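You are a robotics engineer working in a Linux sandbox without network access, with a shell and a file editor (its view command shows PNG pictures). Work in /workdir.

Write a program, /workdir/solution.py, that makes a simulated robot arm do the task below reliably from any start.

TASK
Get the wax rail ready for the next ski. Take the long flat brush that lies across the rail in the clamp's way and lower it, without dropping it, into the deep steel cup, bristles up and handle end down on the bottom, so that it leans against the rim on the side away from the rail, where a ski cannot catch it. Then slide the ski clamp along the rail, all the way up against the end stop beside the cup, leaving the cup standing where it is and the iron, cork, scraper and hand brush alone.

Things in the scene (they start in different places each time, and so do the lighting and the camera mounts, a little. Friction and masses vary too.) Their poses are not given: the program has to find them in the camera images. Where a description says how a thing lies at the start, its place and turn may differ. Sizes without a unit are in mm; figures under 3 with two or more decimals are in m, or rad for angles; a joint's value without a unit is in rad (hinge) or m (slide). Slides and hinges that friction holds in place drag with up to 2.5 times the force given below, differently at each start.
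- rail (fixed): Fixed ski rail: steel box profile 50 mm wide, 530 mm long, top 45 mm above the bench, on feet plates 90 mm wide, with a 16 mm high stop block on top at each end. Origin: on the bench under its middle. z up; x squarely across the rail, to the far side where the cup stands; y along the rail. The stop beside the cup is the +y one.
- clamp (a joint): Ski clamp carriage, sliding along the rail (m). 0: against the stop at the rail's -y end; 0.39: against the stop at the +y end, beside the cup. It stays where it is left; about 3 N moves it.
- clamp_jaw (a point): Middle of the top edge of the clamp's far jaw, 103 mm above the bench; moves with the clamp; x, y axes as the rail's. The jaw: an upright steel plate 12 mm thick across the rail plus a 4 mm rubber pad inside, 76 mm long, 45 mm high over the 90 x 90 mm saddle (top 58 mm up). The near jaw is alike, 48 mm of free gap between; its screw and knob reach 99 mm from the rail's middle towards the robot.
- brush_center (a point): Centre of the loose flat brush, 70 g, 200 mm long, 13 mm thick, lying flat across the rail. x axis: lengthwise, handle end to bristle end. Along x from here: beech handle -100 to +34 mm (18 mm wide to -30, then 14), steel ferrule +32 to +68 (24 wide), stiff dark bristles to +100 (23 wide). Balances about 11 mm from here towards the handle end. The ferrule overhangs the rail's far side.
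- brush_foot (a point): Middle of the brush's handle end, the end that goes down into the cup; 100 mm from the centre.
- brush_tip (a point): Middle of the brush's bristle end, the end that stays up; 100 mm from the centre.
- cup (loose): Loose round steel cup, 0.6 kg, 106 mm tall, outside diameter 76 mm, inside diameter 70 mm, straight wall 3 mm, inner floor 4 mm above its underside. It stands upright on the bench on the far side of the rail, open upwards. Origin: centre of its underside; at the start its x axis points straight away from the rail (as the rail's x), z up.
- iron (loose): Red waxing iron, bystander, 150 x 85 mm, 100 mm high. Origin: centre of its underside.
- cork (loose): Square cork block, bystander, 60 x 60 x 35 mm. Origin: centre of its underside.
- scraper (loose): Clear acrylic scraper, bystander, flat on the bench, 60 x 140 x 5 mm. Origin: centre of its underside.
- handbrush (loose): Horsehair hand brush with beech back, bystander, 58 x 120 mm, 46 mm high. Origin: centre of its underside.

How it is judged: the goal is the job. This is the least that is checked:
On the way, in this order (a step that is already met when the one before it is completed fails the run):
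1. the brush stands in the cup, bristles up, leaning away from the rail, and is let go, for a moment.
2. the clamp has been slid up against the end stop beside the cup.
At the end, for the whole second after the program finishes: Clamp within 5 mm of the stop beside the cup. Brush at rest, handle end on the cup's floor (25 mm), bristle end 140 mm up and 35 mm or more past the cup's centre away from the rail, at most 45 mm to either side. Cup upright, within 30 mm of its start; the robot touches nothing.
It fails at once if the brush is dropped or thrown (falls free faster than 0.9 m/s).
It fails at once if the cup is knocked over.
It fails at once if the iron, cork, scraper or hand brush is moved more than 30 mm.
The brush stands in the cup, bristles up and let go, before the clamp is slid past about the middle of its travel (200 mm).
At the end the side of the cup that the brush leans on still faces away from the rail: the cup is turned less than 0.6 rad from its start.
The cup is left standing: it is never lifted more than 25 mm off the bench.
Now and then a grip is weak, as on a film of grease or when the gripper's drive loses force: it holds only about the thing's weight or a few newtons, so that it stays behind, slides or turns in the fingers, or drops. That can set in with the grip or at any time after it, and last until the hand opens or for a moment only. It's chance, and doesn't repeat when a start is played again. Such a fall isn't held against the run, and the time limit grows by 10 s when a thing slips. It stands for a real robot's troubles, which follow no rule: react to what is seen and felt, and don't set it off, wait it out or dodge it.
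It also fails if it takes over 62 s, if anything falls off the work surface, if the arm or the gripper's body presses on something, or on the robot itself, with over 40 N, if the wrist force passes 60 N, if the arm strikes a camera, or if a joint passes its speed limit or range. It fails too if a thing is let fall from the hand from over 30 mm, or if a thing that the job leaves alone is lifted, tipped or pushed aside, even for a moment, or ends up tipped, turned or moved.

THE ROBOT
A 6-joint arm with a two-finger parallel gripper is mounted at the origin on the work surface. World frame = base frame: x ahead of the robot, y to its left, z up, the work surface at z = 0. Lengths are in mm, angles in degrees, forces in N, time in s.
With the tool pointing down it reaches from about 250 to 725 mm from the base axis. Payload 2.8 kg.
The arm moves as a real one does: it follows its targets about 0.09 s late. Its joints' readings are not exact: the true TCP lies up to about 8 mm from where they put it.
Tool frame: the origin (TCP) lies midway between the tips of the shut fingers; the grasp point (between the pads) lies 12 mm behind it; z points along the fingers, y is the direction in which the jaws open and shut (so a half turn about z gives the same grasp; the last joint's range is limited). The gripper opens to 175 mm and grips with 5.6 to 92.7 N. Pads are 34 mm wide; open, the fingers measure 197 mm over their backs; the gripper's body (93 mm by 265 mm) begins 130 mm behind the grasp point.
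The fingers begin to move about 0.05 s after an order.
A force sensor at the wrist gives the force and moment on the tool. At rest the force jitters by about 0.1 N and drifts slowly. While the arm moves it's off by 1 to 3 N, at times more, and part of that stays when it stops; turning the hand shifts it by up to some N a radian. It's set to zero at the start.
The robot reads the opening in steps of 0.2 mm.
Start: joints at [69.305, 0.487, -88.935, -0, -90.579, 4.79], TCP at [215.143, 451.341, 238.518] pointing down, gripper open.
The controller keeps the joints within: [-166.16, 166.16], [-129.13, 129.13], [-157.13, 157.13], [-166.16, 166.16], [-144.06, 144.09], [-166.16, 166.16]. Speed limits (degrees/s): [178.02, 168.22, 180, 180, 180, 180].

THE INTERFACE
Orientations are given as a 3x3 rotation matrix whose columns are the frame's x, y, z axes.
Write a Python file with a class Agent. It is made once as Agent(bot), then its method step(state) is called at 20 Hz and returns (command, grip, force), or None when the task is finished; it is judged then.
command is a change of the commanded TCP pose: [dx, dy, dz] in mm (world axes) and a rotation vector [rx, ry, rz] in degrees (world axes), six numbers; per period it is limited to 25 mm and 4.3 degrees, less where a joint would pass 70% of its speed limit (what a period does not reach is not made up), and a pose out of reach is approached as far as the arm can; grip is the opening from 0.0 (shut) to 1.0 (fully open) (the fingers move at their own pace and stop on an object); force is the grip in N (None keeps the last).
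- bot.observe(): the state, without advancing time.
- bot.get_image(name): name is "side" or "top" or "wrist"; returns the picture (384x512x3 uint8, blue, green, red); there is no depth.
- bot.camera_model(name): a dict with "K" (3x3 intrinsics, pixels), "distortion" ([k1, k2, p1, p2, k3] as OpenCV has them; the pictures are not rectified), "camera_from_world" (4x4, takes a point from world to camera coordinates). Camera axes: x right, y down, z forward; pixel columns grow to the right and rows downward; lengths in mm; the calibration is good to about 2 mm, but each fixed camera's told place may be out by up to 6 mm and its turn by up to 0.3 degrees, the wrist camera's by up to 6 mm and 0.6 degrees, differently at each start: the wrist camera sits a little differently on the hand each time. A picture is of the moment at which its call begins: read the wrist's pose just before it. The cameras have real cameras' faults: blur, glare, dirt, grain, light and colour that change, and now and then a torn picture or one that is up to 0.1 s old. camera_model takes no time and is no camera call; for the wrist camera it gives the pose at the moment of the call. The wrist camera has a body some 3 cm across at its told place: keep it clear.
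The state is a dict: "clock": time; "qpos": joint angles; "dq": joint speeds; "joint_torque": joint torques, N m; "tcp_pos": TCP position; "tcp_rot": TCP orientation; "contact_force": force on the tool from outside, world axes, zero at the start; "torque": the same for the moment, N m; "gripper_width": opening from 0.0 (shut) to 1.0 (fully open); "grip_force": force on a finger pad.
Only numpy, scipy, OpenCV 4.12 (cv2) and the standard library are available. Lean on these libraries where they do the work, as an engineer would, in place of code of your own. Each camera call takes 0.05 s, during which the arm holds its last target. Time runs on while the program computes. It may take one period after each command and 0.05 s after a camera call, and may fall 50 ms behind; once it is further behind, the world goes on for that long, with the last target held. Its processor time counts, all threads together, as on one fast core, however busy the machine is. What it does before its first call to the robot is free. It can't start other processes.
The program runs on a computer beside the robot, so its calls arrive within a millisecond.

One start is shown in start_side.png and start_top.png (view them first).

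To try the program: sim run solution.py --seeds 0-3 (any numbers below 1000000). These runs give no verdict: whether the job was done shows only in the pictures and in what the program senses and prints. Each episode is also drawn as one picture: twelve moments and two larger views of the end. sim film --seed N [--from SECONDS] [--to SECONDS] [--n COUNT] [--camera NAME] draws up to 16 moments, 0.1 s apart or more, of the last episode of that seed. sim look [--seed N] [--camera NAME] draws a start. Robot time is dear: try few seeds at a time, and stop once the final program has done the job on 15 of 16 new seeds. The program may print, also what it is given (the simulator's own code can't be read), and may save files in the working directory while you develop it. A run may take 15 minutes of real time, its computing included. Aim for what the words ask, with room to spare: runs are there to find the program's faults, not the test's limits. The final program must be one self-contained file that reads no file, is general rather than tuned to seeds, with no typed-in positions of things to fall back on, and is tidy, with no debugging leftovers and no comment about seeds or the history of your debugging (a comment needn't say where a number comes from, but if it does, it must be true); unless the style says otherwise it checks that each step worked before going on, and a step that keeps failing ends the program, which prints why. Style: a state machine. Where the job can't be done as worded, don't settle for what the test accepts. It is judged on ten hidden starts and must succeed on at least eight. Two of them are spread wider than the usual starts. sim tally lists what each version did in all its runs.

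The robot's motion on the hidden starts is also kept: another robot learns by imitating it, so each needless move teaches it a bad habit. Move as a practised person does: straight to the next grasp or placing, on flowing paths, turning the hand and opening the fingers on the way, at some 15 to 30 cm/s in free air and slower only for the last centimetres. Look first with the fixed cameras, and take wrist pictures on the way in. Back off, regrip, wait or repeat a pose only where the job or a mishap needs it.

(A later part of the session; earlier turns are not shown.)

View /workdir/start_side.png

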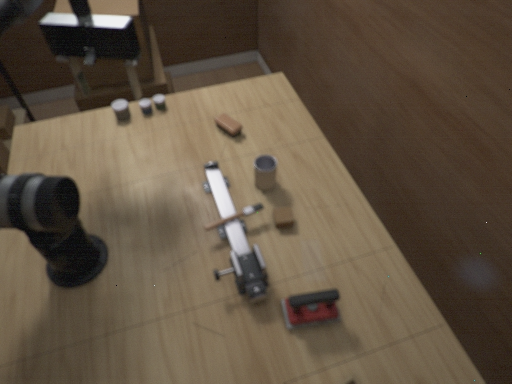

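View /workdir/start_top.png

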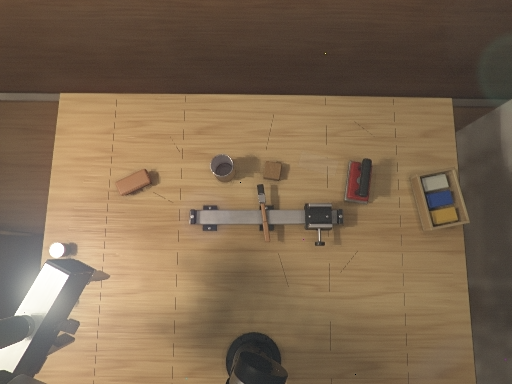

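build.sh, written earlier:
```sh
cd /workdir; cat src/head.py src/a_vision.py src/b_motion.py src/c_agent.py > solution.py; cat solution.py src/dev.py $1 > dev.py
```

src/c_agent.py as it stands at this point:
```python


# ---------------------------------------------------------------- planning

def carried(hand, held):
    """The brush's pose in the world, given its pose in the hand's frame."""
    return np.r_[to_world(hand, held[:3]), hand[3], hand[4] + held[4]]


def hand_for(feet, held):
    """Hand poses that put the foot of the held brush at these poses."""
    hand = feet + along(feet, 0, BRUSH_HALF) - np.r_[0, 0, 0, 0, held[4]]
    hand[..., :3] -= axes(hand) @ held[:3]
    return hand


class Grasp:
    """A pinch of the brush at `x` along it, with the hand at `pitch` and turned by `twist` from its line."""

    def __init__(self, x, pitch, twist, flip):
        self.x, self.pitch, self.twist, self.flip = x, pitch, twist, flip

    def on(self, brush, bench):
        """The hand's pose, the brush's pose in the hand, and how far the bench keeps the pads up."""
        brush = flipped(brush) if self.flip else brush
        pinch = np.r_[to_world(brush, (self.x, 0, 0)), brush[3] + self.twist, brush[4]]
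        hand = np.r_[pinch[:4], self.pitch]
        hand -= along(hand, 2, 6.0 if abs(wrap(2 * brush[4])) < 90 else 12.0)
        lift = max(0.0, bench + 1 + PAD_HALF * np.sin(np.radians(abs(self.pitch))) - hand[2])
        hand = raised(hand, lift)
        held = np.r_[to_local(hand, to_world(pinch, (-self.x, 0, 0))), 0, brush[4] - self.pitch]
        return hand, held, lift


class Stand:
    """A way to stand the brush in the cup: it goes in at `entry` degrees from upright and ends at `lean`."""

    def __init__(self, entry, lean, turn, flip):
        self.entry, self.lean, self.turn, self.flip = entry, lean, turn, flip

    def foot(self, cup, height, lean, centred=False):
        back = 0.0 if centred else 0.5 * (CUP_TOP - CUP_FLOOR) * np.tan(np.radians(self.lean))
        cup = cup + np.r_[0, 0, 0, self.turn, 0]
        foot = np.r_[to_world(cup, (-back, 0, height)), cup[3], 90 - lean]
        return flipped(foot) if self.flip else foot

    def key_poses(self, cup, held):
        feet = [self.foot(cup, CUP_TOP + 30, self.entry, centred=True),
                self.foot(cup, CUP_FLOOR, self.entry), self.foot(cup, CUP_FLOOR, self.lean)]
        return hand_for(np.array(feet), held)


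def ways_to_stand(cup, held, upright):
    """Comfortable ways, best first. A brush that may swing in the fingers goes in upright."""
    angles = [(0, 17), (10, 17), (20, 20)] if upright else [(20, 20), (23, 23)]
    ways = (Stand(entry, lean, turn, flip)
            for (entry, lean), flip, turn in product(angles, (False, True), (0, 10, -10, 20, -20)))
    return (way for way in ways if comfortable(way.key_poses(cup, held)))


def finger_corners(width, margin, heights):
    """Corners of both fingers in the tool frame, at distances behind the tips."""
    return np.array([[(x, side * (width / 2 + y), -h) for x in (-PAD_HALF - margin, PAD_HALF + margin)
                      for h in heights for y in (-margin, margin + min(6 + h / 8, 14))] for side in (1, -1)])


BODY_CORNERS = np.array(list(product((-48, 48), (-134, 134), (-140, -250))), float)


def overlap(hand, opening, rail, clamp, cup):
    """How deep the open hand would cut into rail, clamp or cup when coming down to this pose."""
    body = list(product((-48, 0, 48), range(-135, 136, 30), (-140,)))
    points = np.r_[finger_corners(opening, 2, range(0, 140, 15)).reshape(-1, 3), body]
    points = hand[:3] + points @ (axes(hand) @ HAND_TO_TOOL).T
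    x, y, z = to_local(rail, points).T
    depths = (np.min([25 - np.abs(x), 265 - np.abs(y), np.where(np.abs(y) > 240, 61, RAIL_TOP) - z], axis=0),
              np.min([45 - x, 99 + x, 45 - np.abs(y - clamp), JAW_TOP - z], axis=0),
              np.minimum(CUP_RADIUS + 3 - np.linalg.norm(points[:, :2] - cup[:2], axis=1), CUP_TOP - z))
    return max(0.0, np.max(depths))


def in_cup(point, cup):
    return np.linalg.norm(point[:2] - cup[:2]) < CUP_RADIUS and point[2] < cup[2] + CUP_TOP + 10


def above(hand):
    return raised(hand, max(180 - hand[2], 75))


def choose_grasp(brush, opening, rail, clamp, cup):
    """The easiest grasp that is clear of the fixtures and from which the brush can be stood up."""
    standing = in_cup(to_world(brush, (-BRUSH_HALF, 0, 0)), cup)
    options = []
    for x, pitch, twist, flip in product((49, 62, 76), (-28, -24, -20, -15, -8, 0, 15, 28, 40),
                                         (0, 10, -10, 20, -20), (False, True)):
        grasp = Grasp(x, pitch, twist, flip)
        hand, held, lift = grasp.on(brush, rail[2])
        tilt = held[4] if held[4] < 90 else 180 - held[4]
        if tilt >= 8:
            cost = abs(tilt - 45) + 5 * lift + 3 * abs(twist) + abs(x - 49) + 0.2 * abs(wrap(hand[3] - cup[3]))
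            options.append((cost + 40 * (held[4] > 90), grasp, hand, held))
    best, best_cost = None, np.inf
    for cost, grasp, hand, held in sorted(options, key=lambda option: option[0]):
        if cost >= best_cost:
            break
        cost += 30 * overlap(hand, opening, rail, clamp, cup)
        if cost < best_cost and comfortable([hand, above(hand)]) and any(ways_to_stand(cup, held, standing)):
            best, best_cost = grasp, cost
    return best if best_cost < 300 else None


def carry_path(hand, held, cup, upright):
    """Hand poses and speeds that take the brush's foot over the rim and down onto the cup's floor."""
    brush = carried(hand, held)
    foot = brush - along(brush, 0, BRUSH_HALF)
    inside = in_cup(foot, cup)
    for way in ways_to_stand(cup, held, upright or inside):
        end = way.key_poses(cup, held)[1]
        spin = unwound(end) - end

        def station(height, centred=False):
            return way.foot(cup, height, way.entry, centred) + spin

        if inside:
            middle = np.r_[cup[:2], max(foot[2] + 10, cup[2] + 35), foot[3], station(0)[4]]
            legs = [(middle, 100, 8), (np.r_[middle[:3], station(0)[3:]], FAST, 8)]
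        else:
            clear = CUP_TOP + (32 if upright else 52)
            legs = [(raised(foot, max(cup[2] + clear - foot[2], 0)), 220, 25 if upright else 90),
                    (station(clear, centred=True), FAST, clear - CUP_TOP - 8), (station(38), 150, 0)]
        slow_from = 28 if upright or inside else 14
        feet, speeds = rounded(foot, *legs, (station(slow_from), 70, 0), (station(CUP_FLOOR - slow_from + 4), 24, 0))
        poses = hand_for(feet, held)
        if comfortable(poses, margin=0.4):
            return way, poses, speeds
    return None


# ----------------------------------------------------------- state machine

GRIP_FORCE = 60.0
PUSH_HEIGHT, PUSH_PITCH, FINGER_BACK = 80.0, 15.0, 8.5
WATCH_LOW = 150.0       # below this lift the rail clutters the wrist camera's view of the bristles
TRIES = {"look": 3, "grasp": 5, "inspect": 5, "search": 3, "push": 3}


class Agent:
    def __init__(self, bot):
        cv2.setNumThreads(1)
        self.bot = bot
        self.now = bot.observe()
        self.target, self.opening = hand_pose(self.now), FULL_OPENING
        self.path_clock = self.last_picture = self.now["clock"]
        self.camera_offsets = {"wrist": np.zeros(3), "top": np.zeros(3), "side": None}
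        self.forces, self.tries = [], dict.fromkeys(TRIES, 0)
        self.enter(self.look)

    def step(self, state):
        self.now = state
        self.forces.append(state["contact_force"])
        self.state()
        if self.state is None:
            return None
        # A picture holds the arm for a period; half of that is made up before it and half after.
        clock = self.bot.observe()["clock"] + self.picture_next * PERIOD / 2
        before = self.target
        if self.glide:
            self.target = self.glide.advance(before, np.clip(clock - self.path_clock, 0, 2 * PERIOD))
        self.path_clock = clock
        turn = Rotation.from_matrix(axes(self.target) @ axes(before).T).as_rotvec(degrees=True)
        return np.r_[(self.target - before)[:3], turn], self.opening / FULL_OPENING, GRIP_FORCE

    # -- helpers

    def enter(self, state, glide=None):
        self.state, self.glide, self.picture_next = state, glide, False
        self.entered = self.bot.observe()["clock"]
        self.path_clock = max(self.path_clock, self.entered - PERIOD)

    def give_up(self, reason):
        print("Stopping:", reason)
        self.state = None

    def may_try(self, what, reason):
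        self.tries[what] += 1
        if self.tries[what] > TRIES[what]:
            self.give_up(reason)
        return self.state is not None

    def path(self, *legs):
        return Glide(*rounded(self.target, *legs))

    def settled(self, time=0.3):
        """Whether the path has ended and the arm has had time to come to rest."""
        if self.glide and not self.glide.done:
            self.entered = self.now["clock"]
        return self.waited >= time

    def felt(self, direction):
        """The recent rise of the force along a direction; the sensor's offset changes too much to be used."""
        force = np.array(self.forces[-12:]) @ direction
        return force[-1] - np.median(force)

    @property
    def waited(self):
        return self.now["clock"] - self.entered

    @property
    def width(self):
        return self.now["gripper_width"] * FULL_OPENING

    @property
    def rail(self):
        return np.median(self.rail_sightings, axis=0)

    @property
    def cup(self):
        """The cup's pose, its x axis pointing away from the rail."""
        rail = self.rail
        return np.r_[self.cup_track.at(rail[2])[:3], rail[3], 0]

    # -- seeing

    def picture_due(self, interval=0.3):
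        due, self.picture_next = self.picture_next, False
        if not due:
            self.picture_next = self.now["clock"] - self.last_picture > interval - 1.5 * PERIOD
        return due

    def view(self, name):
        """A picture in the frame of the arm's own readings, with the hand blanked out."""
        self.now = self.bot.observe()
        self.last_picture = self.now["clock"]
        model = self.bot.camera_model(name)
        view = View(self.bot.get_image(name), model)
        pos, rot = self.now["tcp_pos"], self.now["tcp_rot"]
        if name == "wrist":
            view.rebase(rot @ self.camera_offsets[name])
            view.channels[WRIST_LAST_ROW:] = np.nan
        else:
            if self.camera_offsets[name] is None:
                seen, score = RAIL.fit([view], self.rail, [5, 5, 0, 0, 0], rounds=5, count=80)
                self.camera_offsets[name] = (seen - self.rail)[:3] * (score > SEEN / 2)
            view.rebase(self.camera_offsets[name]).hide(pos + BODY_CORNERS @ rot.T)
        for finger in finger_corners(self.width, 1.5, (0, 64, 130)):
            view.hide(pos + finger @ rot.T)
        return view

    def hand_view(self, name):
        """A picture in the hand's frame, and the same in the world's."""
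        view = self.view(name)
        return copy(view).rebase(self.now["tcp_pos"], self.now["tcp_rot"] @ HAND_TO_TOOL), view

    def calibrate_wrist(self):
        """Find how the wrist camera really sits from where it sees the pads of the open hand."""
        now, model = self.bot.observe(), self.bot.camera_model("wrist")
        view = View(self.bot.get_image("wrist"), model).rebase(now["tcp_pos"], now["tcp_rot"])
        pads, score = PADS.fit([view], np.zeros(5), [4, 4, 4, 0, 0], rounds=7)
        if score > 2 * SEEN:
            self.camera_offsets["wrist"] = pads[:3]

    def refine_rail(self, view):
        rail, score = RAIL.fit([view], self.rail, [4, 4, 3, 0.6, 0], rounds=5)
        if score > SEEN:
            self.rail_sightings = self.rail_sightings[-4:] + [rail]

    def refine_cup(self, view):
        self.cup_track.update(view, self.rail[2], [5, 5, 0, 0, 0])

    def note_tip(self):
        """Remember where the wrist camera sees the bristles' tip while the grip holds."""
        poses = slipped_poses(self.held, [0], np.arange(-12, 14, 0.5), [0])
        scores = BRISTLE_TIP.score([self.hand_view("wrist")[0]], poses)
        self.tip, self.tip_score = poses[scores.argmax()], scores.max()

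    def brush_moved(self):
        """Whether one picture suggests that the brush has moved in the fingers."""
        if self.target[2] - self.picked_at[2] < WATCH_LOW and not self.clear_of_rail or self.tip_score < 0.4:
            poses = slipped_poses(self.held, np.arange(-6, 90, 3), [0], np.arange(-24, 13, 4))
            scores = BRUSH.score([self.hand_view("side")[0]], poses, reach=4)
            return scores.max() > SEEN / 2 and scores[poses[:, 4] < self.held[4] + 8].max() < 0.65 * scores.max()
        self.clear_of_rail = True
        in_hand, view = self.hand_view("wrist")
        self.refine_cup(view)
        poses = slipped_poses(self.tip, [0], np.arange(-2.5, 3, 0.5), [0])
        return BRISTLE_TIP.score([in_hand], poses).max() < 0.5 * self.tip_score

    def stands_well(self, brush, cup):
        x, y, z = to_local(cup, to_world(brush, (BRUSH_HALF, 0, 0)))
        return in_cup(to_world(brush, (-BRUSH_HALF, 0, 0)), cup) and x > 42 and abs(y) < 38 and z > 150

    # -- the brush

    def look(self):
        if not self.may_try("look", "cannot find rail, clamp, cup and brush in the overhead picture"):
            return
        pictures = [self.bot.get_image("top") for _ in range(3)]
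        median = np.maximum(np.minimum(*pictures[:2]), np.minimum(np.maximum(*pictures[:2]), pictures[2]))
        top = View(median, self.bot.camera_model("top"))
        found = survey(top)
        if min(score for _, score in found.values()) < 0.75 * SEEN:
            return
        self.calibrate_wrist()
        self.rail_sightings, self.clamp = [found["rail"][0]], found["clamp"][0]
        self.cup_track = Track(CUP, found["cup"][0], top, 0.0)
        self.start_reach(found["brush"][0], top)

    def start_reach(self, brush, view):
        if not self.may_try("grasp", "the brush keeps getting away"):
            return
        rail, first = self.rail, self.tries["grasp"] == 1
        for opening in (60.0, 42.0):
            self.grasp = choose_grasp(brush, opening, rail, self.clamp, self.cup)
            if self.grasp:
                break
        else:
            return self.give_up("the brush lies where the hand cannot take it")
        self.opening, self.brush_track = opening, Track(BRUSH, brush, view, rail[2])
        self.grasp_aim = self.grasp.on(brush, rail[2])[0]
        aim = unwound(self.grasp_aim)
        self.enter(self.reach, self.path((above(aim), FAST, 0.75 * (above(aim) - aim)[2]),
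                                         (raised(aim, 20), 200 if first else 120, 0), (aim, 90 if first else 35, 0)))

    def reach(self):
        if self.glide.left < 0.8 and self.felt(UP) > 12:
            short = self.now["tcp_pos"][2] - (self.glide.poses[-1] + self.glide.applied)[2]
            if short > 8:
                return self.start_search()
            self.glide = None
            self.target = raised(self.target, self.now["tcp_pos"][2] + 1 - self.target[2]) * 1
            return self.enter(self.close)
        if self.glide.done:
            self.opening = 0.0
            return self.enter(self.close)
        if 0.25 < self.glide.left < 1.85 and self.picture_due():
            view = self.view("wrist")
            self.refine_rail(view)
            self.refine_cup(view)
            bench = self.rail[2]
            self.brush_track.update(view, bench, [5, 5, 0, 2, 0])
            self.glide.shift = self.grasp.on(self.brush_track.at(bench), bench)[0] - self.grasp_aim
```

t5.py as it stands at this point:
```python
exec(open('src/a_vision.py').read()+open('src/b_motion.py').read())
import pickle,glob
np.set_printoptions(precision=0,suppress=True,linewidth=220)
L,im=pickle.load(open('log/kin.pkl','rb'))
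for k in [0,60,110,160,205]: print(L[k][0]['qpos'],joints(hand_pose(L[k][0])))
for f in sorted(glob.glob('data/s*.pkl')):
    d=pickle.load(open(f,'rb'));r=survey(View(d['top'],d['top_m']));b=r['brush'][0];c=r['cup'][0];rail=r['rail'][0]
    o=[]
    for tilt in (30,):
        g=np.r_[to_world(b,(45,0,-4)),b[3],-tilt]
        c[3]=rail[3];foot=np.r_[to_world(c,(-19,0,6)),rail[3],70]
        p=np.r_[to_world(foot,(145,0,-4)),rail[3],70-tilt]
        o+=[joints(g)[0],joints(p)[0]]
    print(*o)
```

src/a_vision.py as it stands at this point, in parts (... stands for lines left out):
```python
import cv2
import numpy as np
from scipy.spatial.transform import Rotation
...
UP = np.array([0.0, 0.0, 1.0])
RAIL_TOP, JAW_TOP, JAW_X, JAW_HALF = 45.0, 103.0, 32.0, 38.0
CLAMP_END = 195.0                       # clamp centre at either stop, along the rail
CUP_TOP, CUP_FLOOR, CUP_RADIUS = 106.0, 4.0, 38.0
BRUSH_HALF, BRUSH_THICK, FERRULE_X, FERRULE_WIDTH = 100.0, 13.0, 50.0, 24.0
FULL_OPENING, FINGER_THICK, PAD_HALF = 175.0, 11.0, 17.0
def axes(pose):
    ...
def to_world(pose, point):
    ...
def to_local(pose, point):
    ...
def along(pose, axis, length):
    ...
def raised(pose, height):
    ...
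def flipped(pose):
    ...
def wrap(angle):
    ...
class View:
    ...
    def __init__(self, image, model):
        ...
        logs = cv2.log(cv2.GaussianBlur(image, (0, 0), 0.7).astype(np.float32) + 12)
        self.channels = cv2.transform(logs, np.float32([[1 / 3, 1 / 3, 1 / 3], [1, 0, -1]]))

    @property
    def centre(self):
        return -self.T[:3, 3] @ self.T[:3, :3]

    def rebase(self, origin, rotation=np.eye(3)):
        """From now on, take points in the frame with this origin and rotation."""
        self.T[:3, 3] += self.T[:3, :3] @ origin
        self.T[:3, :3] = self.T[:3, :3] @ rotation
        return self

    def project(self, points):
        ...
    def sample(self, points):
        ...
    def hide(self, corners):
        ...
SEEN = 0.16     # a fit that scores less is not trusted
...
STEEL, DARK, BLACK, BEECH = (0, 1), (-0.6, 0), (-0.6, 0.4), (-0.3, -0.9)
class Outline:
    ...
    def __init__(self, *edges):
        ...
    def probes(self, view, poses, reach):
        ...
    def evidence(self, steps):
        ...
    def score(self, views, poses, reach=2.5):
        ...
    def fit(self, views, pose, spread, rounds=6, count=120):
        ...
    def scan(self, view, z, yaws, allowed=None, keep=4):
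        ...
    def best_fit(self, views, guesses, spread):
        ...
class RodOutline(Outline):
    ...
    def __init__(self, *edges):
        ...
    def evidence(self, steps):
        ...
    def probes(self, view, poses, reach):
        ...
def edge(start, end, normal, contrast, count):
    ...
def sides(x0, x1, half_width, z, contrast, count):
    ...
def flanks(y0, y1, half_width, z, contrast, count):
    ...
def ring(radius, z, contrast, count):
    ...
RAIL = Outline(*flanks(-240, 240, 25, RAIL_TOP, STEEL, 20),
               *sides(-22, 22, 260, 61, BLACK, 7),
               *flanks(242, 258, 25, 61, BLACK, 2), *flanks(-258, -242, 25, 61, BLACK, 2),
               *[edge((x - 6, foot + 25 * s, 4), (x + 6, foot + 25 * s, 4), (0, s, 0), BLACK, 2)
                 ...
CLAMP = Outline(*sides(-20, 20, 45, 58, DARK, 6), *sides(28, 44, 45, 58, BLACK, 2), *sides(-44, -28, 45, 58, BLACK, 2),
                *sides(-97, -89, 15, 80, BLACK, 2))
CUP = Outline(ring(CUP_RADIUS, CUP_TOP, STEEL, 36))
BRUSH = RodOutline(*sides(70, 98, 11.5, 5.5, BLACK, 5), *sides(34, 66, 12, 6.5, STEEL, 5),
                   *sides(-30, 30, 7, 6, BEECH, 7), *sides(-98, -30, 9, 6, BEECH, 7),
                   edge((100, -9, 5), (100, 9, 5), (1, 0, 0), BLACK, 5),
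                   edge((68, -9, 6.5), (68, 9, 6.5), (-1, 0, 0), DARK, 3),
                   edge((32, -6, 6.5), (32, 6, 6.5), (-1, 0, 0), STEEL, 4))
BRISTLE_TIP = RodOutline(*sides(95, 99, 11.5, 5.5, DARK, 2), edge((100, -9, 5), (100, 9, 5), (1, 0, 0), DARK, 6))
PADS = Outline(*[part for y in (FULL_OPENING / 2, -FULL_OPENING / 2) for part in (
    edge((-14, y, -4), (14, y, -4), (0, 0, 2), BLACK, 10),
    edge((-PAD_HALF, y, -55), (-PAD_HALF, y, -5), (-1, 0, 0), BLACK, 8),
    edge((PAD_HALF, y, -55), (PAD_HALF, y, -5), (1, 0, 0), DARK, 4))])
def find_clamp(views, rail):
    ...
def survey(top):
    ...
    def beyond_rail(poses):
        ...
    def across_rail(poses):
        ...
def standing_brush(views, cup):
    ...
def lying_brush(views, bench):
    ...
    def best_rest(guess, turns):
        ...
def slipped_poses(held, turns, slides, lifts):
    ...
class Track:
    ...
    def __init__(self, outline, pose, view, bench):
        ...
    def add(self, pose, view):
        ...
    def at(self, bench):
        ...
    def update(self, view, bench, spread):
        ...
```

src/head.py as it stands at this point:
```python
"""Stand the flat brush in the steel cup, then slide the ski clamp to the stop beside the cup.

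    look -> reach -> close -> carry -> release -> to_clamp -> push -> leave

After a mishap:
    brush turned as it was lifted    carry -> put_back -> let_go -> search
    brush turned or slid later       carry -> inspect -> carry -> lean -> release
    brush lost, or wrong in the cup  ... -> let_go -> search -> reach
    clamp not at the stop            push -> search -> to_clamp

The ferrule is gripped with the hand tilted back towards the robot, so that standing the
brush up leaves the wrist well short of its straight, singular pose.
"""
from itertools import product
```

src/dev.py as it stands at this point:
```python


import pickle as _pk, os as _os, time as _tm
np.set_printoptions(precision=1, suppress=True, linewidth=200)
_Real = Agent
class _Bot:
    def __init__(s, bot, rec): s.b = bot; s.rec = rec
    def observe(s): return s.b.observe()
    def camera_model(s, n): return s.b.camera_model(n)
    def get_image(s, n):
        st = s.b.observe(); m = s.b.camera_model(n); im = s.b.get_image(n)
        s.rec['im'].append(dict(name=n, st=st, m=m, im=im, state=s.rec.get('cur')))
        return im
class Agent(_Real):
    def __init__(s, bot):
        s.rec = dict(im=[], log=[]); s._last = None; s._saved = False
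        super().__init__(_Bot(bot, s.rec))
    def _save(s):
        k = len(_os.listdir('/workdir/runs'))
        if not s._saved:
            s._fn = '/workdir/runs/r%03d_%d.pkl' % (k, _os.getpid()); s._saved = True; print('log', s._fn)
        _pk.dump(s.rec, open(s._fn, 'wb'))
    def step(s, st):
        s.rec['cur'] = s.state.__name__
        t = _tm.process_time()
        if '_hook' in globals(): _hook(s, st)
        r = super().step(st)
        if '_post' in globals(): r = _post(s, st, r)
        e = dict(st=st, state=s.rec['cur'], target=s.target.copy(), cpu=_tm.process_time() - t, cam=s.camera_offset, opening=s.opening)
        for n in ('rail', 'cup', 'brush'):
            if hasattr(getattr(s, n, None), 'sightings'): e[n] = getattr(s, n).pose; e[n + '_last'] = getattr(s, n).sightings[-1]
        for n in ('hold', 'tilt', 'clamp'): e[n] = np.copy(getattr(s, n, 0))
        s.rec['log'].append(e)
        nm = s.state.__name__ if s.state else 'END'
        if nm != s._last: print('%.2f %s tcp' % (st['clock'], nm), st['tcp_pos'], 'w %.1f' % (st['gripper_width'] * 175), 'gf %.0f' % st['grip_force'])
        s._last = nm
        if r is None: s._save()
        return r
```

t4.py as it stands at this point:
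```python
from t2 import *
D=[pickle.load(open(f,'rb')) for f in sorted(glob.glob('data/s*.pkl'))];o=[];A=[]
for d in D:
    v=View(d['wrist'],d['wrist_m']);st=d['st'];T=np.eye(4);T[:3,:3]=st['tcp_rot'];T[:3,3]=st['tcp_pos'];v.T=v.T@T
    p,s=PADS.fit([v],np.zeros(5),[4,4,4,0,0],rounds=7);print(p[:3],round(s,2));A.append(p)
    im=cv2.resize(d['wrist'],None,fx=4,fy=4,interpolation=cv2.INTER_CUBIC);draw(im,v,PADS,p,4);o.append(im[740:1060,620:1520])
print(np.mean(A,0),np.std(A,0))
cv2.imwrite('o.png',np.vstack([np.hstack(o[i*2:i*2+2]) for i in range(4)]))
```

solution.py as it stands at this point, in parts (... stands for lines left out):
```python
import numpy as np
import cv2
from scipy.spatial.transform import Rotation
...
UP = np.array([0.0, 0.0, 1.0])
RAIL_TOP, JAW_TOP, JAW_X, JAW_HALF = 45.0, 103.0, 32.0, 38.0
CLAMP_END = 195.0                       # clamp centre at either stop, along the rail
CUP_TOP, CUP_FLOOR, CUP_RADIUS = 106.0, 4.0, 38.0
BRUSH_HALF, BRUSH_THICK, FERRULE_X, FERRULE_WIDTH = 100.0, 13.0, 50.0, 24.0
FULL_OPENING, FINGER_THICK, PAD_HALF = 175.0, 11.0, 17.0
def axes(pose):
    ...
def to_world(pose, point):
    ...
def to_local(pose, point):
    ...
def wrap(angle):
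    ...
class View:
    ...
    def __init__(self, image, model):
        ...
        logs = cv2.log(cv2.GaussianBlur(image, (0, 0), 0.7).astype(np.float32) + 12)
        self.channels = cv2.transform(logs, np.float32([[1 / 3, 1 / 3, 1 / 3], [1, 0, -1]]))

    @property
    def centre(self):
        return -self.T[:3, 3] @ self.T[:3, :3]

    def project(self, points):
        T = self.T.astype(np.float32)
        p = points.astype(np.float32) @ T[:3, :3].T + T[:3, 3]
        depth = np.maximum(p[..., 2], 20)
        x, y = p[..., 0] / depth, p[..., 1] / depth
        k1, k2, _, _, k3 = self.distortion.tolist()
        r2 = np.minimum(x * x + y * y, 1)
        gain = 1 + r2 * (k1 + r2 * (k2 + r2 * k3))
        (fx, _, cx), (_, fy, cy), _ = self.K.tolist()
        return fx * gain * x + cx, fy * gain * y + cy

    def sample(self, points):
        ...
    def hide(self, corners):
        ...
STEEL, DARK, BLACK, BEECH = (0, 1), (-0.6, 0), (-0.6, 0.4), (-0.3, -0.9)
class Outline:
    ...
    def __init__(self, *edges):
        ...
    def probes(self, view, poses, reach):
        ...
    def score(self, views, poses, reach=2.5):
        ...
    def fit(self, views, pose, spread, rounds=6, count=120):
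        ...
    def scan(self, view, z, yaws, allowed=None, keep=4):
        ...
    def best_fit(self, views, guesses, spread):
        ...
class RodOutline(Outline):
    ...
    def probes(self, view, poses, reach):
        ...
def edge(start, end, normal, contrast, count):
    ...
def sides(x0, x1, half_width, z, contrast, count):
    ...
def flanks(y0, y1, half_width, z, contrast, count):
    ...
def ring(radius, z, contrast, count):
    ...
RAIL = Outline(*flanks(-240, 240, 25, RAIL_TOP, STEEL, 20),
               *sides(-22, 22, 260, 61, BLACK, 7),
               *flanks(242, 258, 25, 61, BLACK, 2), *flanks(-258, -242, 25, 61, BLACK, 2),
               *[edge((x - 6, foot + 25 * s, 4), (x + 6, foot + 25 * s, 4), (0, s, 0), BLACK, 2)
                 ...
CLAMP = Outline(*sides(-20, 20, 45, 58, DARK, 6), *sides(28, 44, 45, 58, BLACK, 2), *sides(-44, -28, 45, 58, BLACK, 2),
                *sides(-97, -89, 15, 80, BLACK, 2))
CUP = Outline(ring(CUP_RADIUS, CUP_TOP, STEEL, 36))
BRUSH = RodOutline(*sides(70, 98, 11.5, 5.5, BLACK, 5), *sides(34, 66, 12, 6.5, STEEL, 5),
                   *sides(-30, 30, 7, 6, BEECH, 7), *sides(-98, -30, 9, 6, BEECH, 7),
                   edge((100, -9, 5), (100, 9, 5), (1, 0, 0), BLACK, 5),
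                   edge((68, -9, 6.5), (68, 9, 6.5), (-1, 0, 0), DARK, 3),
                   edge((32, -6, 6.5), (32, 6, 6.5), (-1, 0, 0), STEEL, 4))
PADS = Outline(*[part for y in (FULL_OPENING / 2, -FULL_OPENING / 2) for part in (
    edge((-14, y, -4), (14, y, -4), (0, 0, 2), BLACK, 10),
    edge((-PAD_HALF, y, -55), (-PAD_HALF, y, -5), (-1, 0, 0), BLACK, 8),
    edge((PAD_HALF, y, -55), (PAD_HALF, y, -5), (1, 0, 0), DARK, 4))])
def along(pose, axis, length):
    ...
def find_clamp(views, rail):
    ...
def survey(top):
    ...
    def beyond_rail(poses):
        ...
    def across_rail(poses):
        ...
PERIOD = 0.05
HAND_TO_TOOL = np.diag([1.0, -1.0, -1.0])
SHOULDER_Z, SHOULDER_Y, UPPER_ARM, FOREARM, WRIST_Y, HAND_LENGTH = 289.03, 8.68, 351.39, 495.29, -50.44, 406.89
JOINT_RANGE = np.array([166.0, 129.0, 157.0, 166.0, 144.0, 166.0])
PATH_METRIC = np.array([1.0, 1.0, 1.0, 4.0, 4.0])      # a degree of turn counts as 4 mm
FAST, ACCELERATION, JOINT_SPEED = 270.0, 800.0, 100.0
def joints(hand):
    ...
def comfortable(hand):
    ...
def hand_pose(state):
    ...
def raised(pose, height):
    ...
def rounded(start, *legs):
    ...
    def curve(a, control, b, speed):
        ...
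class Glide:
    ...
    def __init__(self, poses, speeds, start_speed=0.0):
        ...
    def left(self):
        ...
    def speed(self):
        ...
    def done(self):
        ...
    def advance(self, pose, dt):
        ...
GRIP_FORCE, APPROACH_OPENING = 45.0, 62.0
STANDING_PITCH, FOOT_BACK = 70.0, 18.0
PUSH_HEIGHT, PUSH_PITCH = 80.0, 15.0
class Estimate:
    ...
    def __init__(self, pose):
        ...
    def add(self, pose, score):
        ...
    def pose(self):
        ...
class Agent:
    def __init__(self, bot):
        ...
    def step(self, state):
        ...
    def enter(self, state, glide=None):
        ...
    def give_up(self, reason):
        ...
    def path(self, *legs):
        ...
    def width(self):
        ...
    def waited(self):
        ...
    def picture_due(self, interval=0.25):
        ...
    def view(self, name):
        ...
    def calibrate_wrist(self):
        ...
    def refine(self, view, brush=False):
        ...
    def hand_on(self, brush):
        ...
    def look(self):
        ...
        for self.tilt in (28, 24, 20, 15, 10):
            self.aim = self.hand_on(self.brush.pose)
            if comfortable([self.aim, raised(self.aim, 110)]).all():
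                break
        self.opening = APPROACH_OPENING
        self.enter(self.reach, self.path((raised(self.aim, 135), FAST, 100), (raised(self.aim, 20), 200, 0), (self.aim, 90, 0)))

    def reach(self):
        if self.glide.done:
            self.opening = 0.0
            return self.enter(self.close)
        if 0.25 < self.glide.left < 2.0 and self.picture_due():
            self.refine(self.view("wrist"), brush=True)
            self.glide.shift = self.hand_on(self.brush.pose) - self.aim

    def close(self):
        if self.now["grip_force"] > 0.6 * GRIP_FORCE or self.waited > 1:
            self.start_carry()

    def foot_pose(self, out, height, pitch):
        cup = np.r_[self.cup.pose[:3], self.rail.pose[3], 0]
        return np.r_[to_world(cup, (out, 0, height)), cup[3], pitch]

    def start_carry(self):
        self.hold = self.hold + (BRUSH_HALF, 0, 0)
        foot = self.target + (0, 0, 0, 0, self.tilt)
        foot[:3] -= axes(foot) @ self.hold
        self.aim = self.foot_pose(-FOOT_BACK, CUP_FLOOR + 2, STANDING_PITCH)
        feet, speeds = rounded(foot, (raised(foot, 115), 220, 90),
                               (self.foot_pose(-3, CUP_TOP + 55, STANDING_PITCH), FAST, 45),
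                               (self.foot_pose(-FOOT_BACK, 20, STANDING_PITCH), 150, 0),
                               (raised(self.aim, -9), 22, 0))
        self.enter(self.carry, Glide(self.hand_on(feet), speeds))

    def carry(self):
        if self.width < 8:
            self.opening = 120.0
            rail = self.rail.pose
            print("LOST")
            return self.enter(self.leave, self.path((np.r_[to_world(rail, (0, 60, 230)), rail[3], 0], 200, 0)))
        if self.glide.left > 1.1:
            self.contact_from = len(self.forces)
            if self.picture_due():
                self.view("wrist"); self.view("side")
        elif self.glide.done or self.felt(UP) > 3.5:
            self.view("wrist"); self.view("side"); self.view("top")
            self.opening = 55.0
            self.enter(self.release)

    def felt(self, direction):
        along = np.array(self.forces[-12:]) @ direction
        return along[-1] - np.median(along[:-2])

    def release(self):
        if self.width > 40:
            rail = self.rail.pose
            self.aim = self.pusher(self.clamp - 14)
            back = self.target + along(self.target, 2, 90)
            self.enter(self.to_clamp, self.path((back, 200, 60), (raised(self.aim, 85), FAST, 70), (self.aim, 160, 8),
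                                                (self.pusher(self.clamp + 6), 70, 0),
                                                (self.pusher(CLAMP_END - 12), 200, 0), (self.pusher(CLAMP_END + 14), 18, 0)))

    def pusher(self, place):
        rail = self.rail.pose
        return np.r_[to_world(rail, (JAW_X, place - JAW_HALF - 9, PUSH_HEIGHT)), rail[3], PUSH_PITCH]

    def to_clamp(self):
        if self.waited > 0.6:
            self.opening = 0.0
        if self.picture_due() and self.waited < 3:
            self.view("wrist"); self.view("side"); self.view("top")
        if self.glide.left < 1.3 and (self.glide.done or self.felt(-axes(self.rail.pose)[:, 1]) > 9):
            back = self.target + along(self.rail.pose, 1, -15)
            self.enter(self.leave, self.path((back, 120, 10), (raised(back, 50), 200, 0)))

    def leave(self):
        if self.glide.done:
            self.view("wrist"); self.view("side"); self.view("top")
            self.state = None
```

```bash
cd /workdir; python3 - <<'E'
s=open('src/c_agent.py').read()
a=s.index('    def reach(self):')
s=s[:a]+'''    def reach(self):
        if self.glide.left < 0.9 and self.felt(UP) > 12:
            touch = raised(self.target, self.now["tcp_pos"][2] + 1 - self.target[2])
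            if touch[2] > self.grasp_aim[2] + self.glide.shift[2] + 10:
                return self.start_search(self.brush_track.at(self.rail[2]))
            return self.enter(self.close, self.path((touch, 60, 0)))
        if self.glide.done:
            self.opening = 0.0
            return self.enter(self.close)
        if 0.25 < self.glide.left < 1.85 and self.picture_due():
            view = self.view("wrist")
            self.refine_rail(view)
            self.refine_cup(view)
            bench = self.rail[2]
            self.brush_track.update(view, bench, [5, 5, 0, 2, 0])
            self.glide.shift = self.grasp.on(self.brush_track.at(bench), bench)[0] - self.grasp_aim

    def close(self):
        if self.glide and not self.glide.done:
            return
        self.opening = 0.0
        gripping = self.now["grip_force"] > 0.5 * GRIP_FORCE
        if not gripping and self.waited < 0.9 and self.width > EMPTY:
            return
        bench = self.rail[2]
        hand, self.held, _ = self.grasp.on(self.brush_track.at(bench), bench)
        self.held[:3] += (hand[2] - self.target[2]) * axes(hand)[2]
        if not EMPTY < self.width < FERRULE_WIDTH + 6:
            return self.start_let_go()
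        self.picked_at, self.slipped, self.lifted = self.target, False, False
        self.start_carry()

    def start_carry(self):
        self.note_tip()
        self.cup_aim = self.cup
        plan = carry_path(self.target, self.held, self.cup_aim, upright=self.slipped)
        if plan is None:
            return self.give_up("the arm cannot stand the brush up as it is held")
        self.way, self.doubts = plan[0], 0
        self.enter(self.carry, Glide(*plan[1:]))

    def carry(self):
        if self.width < EMPTY:
            return self.start_let_go(self.glide.brake())
        self.lifted |= self.target[2] - self.picked_at[2] > CLEAR_LIFT
        foot = to_world(carried(self.target, self.held), (-BRUSH_HALF, 0, 0))
        low = in_cup(foot, self.cup) and self.glide.left < 2.4 and self.glide.speed < 40
        if self.glide.done or low and self.felt(UP) > 4.5:
            return self.start_lean()
        if in_cup(foot, self.cup) and self.felt(UP) > 11:
            return self.enter(self.inspect, self.path((raised(self.target, 30), 150, 0)))
        if self.picture_due(0.1 if self.doubts else 0.3):
            self.doubts = self.doubts + 1 if self.brush_moved() else 0
            self.glide.shift = np.r_[(self.cup - self.cup_aim)[:2], 0, 0, 0]
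        if self.doubts >= 2:
            near_start = np.linalg.norm((self.target - self.picked_at) * PATH_METRIC) < 90
            self.enter(self.put_back if near_start and not self.slipped else self.inspect, self.glide.brake())

    def put_back(self):
        """The brush turned as it came up and still rests on its handle: lay it down for a fresh grip."""
        arrived = self.glide.done and np.abs(self.target - self.picked_at).max() < 1
        if arrived or self.width < EMPTY:
            self.start_let_go()
        elif self.felt(UP) > 20:
            self.enter(self.inspect, self.path((raised(self.target, 30), 150, 0)))
        elif self.glide.done:
            self.glide = self.path((raised(self.picked_at, 15), 120, 0), (self.picked_at, 50, 0))

    def inspect(self):
        """Measure how the brush now sits in the fingers, and carry on from there."""
        if self.width < EMPTY:
            return self.start_let_go()
        if not self.settled() or not self.may_try("inspect", "the brush keeps moving in the fingers"):
            return
        views = [self.hand_view("wrist")[0], self.hand_view("side")[0]]
        poses = slipped_poses(self.held, self.likely_turns(), np.arange(-8, 45, 4), (-4, 0, 4))
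        scores = BRUSH.score(views, poses, reach=3)
        unmoved = np.linalg.norm((poses - self.held) * (1, 1, 1, 0, 2), axis=1) < 11
        if scores[unmoved].max() < 0.85 * scores.max():
            self.held = BRUSH.fit(views, poses[scores.argmax()], [2, 0, 2, 0, 2], rounds=4)[0]
            self.slipped = True
        self.start_carry()

    def start_lean(self):
        """The foot is down. A brush that went in upright is now leant over about its foot."""
        if self.way.entry == self.way.lean:
            return self.start_release()
        brush = carried(raised(self.target, self.now["tcp_pos"][2] + 1 - self.target[2]), self.held)
        swing = (self.way.lean - self.way.entry) * (1 if self.way.flip else -1)
        feet = brush - along(brush, 0, BRUSH_HALF) + np.outer(np.linspace(0, swing, 20), [0, 0, 0, 0, 1])
        self.enter(self.lean, Glide(np.r_[[self.target], hand_for(feet, self.held)[1:]], np.full(20, 110)))

    def lean(self):
        if self.settled(0.1):
            self.start_release()

    def start_release(self):
        self.opening = RELEASE_OPENING
        self.enter(self.release)

    def release(self):
        if self.width > RELEASE_OPENING - 16:
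            back = 55 + 50 * abs(np.sin(np.radians(self.held[4])))
            self.start_clamp(False, (self.target + along(self.target, 2, back), 200, 45))
        elif self.waited > 2:
            self.give_up("the fingers do not open")

    def start_let_go(self, glide=None):
        self.opening = RELEASE_OPENING
        self.enter(self.let_go, glide)

    def let_go(self):
        if self.settled(0.0) and self.width > RELEASE_OPENING - 16:
            self.start_search(carried(self.target, self.held))
        elif self.waited > 2:
            self.give_up("the fingers do not open")

    def start_search(self, last_seen):
        """Go to where the wrist camera overlooks the place; each further try looks from elsewhere."""
        if not self.may_try("search", "cannot find the brush"):
            return
        rail, self.last_seen = self.rail, last_seen
        x, y, _ = to_local(rail, last_seen[:3])
        height, pitch = ((215, 0), (300, -18), (260, 22))[self.tries["search"] - 1]
        lookout = unwound(np.r_[to_world(rail, (np.clip(x - 110, -70, 10), y, height)), rail[3], pitch])
        clear = raised(self.target, max(215 - self.target[2], 0))
        self.enter(self.search, self.path((clear, 220, 50), (lookout, FAST, 0)))

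    def search(self):
        if not self.settled():
            return
        if np.abs(self.target[:3] - self.now["tcp_pos"]).max() > 4:
            self.target, self.glide = unwound(hand_pose(self.now)), None
        wrist = self.view("wrist")
        self.refine_rail(wrist)
        rail, views = self.rail, [wrist, self.view("side")]
        cup, score = CUP.fit([wrist], self.cup, [10, 10, 0, 0, 0])
        if score > SEEN and np.linalg.norm((cup - self.cup)[:2]) > 5:
            self.cup_track = Track(CUP, cup, wrist, rail[2])
        clamp, score = find_clamp([wrist], rail)
        if score > SEEN and abs(clamp - self.clamp) > 8:
            self.clamp = clamp
        brush, score = max(standing_brush(views, self.cup), lying_brush(views, rail[2]), key=lambda fit: fit[1])
        if score < 0.75 * SEEN:
            return self.start_search(self.last_seen)
        self.tries["search"] = 0
        if self.stands_well(brush, self.cup):
            return self.start_clamp(True)
        self.start_reach(brush, wrist)

    # -- the clamp

    def pusher(self, place):
        """The hand's pose with the back of a finger on the far jaw's end, for the clamp at `place`."""
        rail = self.rail
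        return np.r_[to_world(rail, (JAW_X, place - JAW_HALF - FINGER_BACK, PUSH_HEIGHT)), rail[3], PUSH_PITCH]

    def start_clamp(self, brush_checked, *first_legs):
        if not self.may_try("push", "the clamp does not get to the stop"):
            return
        self.brush_checked, self.stop_aim = brush_checked, self.pusher(CLAMP_END)
        self.behind = self.pusher(self.clamp - 15)
        self.hover = raised(self.behind, 85)
        pushes = [(self.pusher(place), speed, 0) for place, speed in (
            (self.clamp + 6, 70), (CLAMP_END - 24, 220), (CLAMP_END - 10, 60), (CLAMP_END + 14, 20))
            if place > self.clamp]
        self.enter(self.to_clamp, self.path(*first_legs, (self.hover, FAST, 70), (self.behind, 160, 8), *pushes))

    def to_clamp(self):
        if self.waited > 0.8:
            self.opening = 0.0
        if self.glide.passed(self.behind):
            return self.enter(self.push, self.glide)
        if self.glide.passed(self.hover):
            if not self.brush_checked or self.felt(UP) > 15:
                self.start_search(self.cup)
        elif self.waited > 0.8 and self.picture_due(0.5):
            view = self.view("wrist")
            self.refine_rail(view)
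            self.glide.shift = np.r_[(self.pusher(CLAMP_END) - self.stop_aim)[:3], 0, 0]
            if not self.brush_checked:
                cup, cup_score = CUP.fit([view], self.cup, [7, 7, 0, 0, 0], rounds=5, count=80)
                brush, score = standing_brush([view], cup)
                self.brush_checked = min(cup_score, score) > SEEN and self.stands_well(brush, cup)

    def push(self):
        rail = self.rail
        to_go = (self.pusher(CLAMP_END)[:3] - self.now["tcp_pos"]) @ axes(rail)[:, 1]
        blocked = self.felt(-axes(rail)[:, 1]) > (7 if to_go < 12 and self.waited > 0.6 else 17)
        if blocked or self.glide.done:
            self.seated = blocked and to_go < 12
            back = self.target + along(rail, 1, -14)
            self.enter(self.leave, self.path((back, 120, 8), (raised(back, 35), 200, 0)))

    def leave(self):
        if self.glide.done:
            if self.seated:
                self.state = None
            else:
                self.start_search(self.cup)
'''
a=s.index('    def brush_moved(self):');b=s.index('    def stands_well')
s=s[:a]+'''    def likely_turns(self):
        """How far the brush may have turned in the fingers: gravity swings it towards upright."""
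        to_upright, turns = 90 - self.target[4] - self.held[4], np.arange(-135, 136, 3)
        return turns[np.abs(turns - to_upright) <= max(abs(to_upright) + 9, 45)]

    def brush_moved(self):
        """Whether one picture suggests that the brush has moved in the fingers."""
        if not self.lifted or self.tip_score < 0.4:
            poses = slipped_poses(self.held, self.likely_turns(), [0], np.arange(-20, 13, 4))
            scores = BRUSH.score([self.hand_view("side")[0]], poses, reach=4)
            unmoved = np.abs(poses[:, 4] - self.held[4]) < 8
            return scores.max() > SEEN / 2 and scores[unmoved].max() < 0.6 * scores.max()
        in_hand, view = self.hand_view("wrist")
        self.refine_cup(view)
        poses = slipped_poses(self.tip, [0], np.arange(-2.5, 3, 0.5), [0])
        return BRISTLE_TIP.score([in_hand], poses).max() < 0.5 * self.tip_score

'''+s[b:]
s=s.replace('''WATCH_LOW = 150.0       # below this lift the rail clutters the wrist camera's view of the bristles
''','''EMPTY, RELEASE_OPENING = 8.0, 56.0
CLEAR_LIFT = 145.0      # below this lift the rail clutters the wrist camera's view of the bristles
WRIST_LAST_ROW = 246    # the gripper's body fills the wrist picture from here down
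''').replace('"inspect": 5','"inspect": 6').replace('"push": 3','"push": 4').replace('"top": np.zeros(3), ','')
s=s.replace('''        return copy(view).rebase(self.now["tcp_pos"], self.now["tcp_rot"] @ HAND_TO_TOOL), view''','''        return view.rebased(self.now["tcp_pos"], self.now["tcp_rot"] @ HAND_TO_TOOL), view''')
s=s.replace('view.rebase(rot @ self','view = view.rebased(rot @ self').replace('view.rebase(self.camera_offsets[name]).hide(','view = view.rebased(self.camera_offsets[name])\n            view.hide(').replace(').rebase(now',').rebased(now')
open('src/c_agent.py','w').write(s)
s=open('src/a_vision.py').read()
a=s.index('    def rebase(');b=s.index('    def project(')
s=s[:a]+'''    def rebased(self, origin, rotation=np.eye(3)):
        """The same picture, taking points in the frame with this origin and rotation."""
        view = copy(self)
        view.T = self.T @ np.r_[np.c_[rotation, origin], [[0, 0, 0, 1]]]
        return view

'''+s[b:]
open('src/a_vision.py','w').write(s)
s=open('src/head.py').read().replace('from itertools','from copy import copy\nfrom itertools');open('src/head.py','w').write(s)
s=open('src/dev.py').read()
a=s.index("cam=s.camera_offset");b=s.index("        s.rec['log']")
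s=s[:a]+'''cam=dict(s.camera_offsets), opening=s.opening)
        if hasattr(s, 'cup_track'):
            e['rail'] = s.rail; e['cup'] = s.cup; e['rail_last'] = s.rail_sightings[-1]; e['cup_last'] = s.cup_track.sightings[-1][0]
            e['brush'] = s.brush_track.at(s.rail[2]); e['brush_last'] = s.brush_track.sightings[-1][0]
        for n in ('held', 'clamp', 'tip', 'tip_score', 'doubts'): e[n] = np.copy(getattr(s, n, 0))
'''+s[b:]
s=s.replace("""        if nm != s._last: print('%.2f %s tcp' % (st['clock'], nm), st['tcp_pos'], 'w %.1f' % (st['gripper_width'] * 175), 'gf %.0f' % st['grip_force'])""",
"""        if nm != s._last:
            x = ''
            if nm == 'reach': x = '%s brush %s' % (vars(s.grasp), e['brush'])
            if nm == 'carry': x = '%s held %s tip %.2f bench %.1f' % (list(vars(s.way).values()), s.held, s.tip_score, s.rail[2])
            if nm == 'leave': x = 'seated %s togo %.1f' % (s.seated, (s.pusher(CLAMP_END)[:3] - st['tcp_pos']) @ axes(s.rail)[:, 1])
            if nm in ('release', 'lean'): x = 'foot %s left %.1f' % (to_local(s.cup, to_world(carried(hand_pose(st), s.held), (-100, 0, 0))), s._left)
            if nm not in ('close', 'push', 'to_clamp'): print('%.2f %s' % (st['clock'], nm), 'w %.1f' % (st['gripper_width'] * 175), x)
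        s._left = s.glide.left if s.glide else 0
        if nm in ('search', 'END') and nm != s._last and '_nosave' not in globals(): pass""")
s=s.replace("        if r is None: s._save()","        if r is None:\n            for n in ('wrist', 'top'): s.bot.get_image(n)\n            s._save()")
s+='''
def _wrapf(name):
    f = globals()[name]
    def g(*a):
        r = f(*a); print('   ', name, r[0], '%.2f' % r[1], ('tip %s' % to_local(a[1], to_world(r[0], (100, 0, 0))) if name[0] == 's' else '')); return r
    globals()[name] = g
_wrapf('standing_brush'); _wrapf('lying_brush')
'''
open('src/dev.py','w').write(s)
E
sh build.sh; cat > t9.py <<'E'
import pickle,glob,time
exec(open('solution.py').read())
np.set_printoptions(precision=0,suppress=True,linewidth=220)
rng=np.random.default_rng(0)
for f in sorted(glob.glob('data/s*.pkl'))[::2]+['data/s007.pkl','data/s009.pkl']:
    d=pickle.load(open(f,'rb'));r=survey(View(d['top'],d['top_m']));b=r['brush'][0];cup=r['cup'][0];rail=r['rail'][0];cup[3]=rail[3];cl=r['clamp'][0]
    t=time.time();g=choose_grasp(b,60,rail,cl,cup);t1=time.time();h,held,_=g.on(b,0);p=carry_path(h,held,cup,False);t2=time.time();G=Glide(*p[1:])
    print(f,vars(g),list(vars(p[0]).values()),'T %.1f'%G.times[-1],'cpu %.3f %.3f %.3f'%(t1-t,t2-t1,time.time()-t2))
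    o=''
    for u in np.linspace(.1,.9,17):
        hand=np.array([np.interp(u*G.times[-1],G.times,c) for c in G.poses.T])
        for world in (90,70,110):
            h2=slipped_poses(held,[world-hand[4]-held[4]],[0],[0])[0]
            q=carry_path(hand,h2,cup,True);o+='X' if q is None else {0:'.',10:'a',20:'b'}[q[0].entry] if not q[0].flip else {0:'F',10:'G',20:'H'}[q[0].entry]
        o+=' '
    print('   slip',o);o=''
    for k in range(40):
        bb=np.r_[to_world(rail,(rng.uniform(130,200),rng.uniform(-60,10),6.5)),rng.uniform(-180,180),0] if k<24 else np.r_[to_world(rail,(rng.uniform(-170,-130),rng.uniform(0,100),6.5)),rng.uniform(-180,180),0]
        g=choose_grasp(bb,60,rail,cl,cup) or choose_grasp(bb,42,rail,cl,cup)
        if g is None:o+='N';continue
        h,held,_=g.on(bb,0);q=carry_path(unwound(h),held,cup,False);o+='X' if q is None else 'f' if g.flip else '.'
    o+=' cup '
    for yaw in range(-180,180,20):
        ft=np.r_[cup[:2],6,yaw,0];ft-=along(ft,0,22);ft[4]=64;bb=ft+along(ft,0,100)
        g=choose_grasp(bb,60,rail,cl,cup) or choose_grasp(bb,42,rail,cl,cup)
        if g is None:o+='N';continue
        h,held,_=g.on(bb,0);q=carry_path(unwound(h),held,cup,False);o+='X' if q is None else 'f' if g.flip else '.'
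    print('   regrasp',o)
E
python3 t9.py
```

```text
data/s000.pkl {'x': 49, 'pitch': -28, 'twist': 0, 'flip': False} [20, 20, 0, False] T 4.0 cpu 0.157 0.013 0.006
   slip XXX XXX F.G F.F F.F ..F ..F ... ... ... ... ... ... ... ... ... ... 
   regrasp ...f....f............................N.. cup ff...............f
data/s002.pkl {'x': 49, 'pitch': -28, 'twist': 0, 'flip': False} [20, 20, 0, False] T 4.0 cpu 0.181 0.012 0.005
   slip XXX XXX F.G F.F F.F ..F ..F ... ... ... ... ... ... ... ... ... ... 
   regrasp f....................................... cup ff...............f
data/s004.pkl {'x': 49, 'pitch': -28, 'twist': 0, 'flip': False} [20, 20, 0, False] T 4.0 cpu 0.154 0.016 0.006
   slip F.F F.F F.F F.F ..F ..F ... ... ... ... ... ... .a. .a. .a. .a. .a. 
   regrasp .........f.ff.........f.............N... cup ff................
data/s006.pkl {'x': 49, 'pitch': -28, 'twist': 0, 'flip': False} [20, 20, 0, False] T 4.0 cpu 0.160 0.013 0.005
   slip XXX XXX FXG F.F X.F ..F ..X ... ... ... ... .a. .a. .a. .a. .a. .a. 
   regrasp Nf....f.....N....N.....N................ cup .ff...............
data/s008.pkl {'x': 49, 'pitch': -28, 'twist': 0, 'flip': False} [20, 20, 0, False] T 4.0 cpu 0.164 0.013 0.006
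   slip XGX G.H F.F F.F ..F ..F ... ... ... ... ... ... ... ... ... ... ... 
   regrasp ........................................ cup fff..............f
data/s010.pkl {'x': 49, 'pitch': -28, 'twist': 0, 'flip': False} [20, 20, 0, False] T 4.0 cpu 0.154 0.013 0.006
   slip XXX XXX FXG F.F F.F ..F ..F ... ... ... ... ... ... ... ... ... ... 
   regrasp ..f..................................... cup ff...............f
data/s012.pkl {'x': 49, 'pitch': -24, 'twist': 0, 'flip': False} [20, 20, 0, False] T 4.0 cpu 0.160 0.013 0.006
   slip XXX G.G F.F F.F ..F ..F ... ... ... ... .a. .a. .a. .a. .a. .a. .a. 
   regrasp ..N.f.................N................. cup ff................
data/s014.pkl {'x': 49, 'pitch': -28, 'twist': 0, 'flip': False} [20, 20, 0, False] T 4.0 cpu 0.166 0.013 0.006
   slip XXX XXX F.F F.F F.F ..F ..F ... ... ... ... .a. .a. .a. .a. .a. .a. 
   regrasp ..N.....N...N........................... cup ff................
data/s007.pkl {'x': 49, 'pitch': -24, 'twist': 0, 'flip': False} [20, 20, 0, False] T 4.0 cpu 0.171 0.014 0.006
   slip XXX XXX GXG X.F X.F ..X ..X ... ... ... .a. .a. .a. .a. .a. .a. .a. 
   regrasp .N........N...N......NNN..f............. cup fff...............
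data/s009.pkl {'x': 49, 'pitch': -28, 'twist': 0, 'flip': False} [20, 20, 0, False] T 4.0 cpu 0.152 0.013 0.006
   slip XXX XXX FXG F.F X.F ..F ..X ... ... ... ... ... ... ... ... ... ... 
   regrasp ...................f.............f...... cup f...............ff
```

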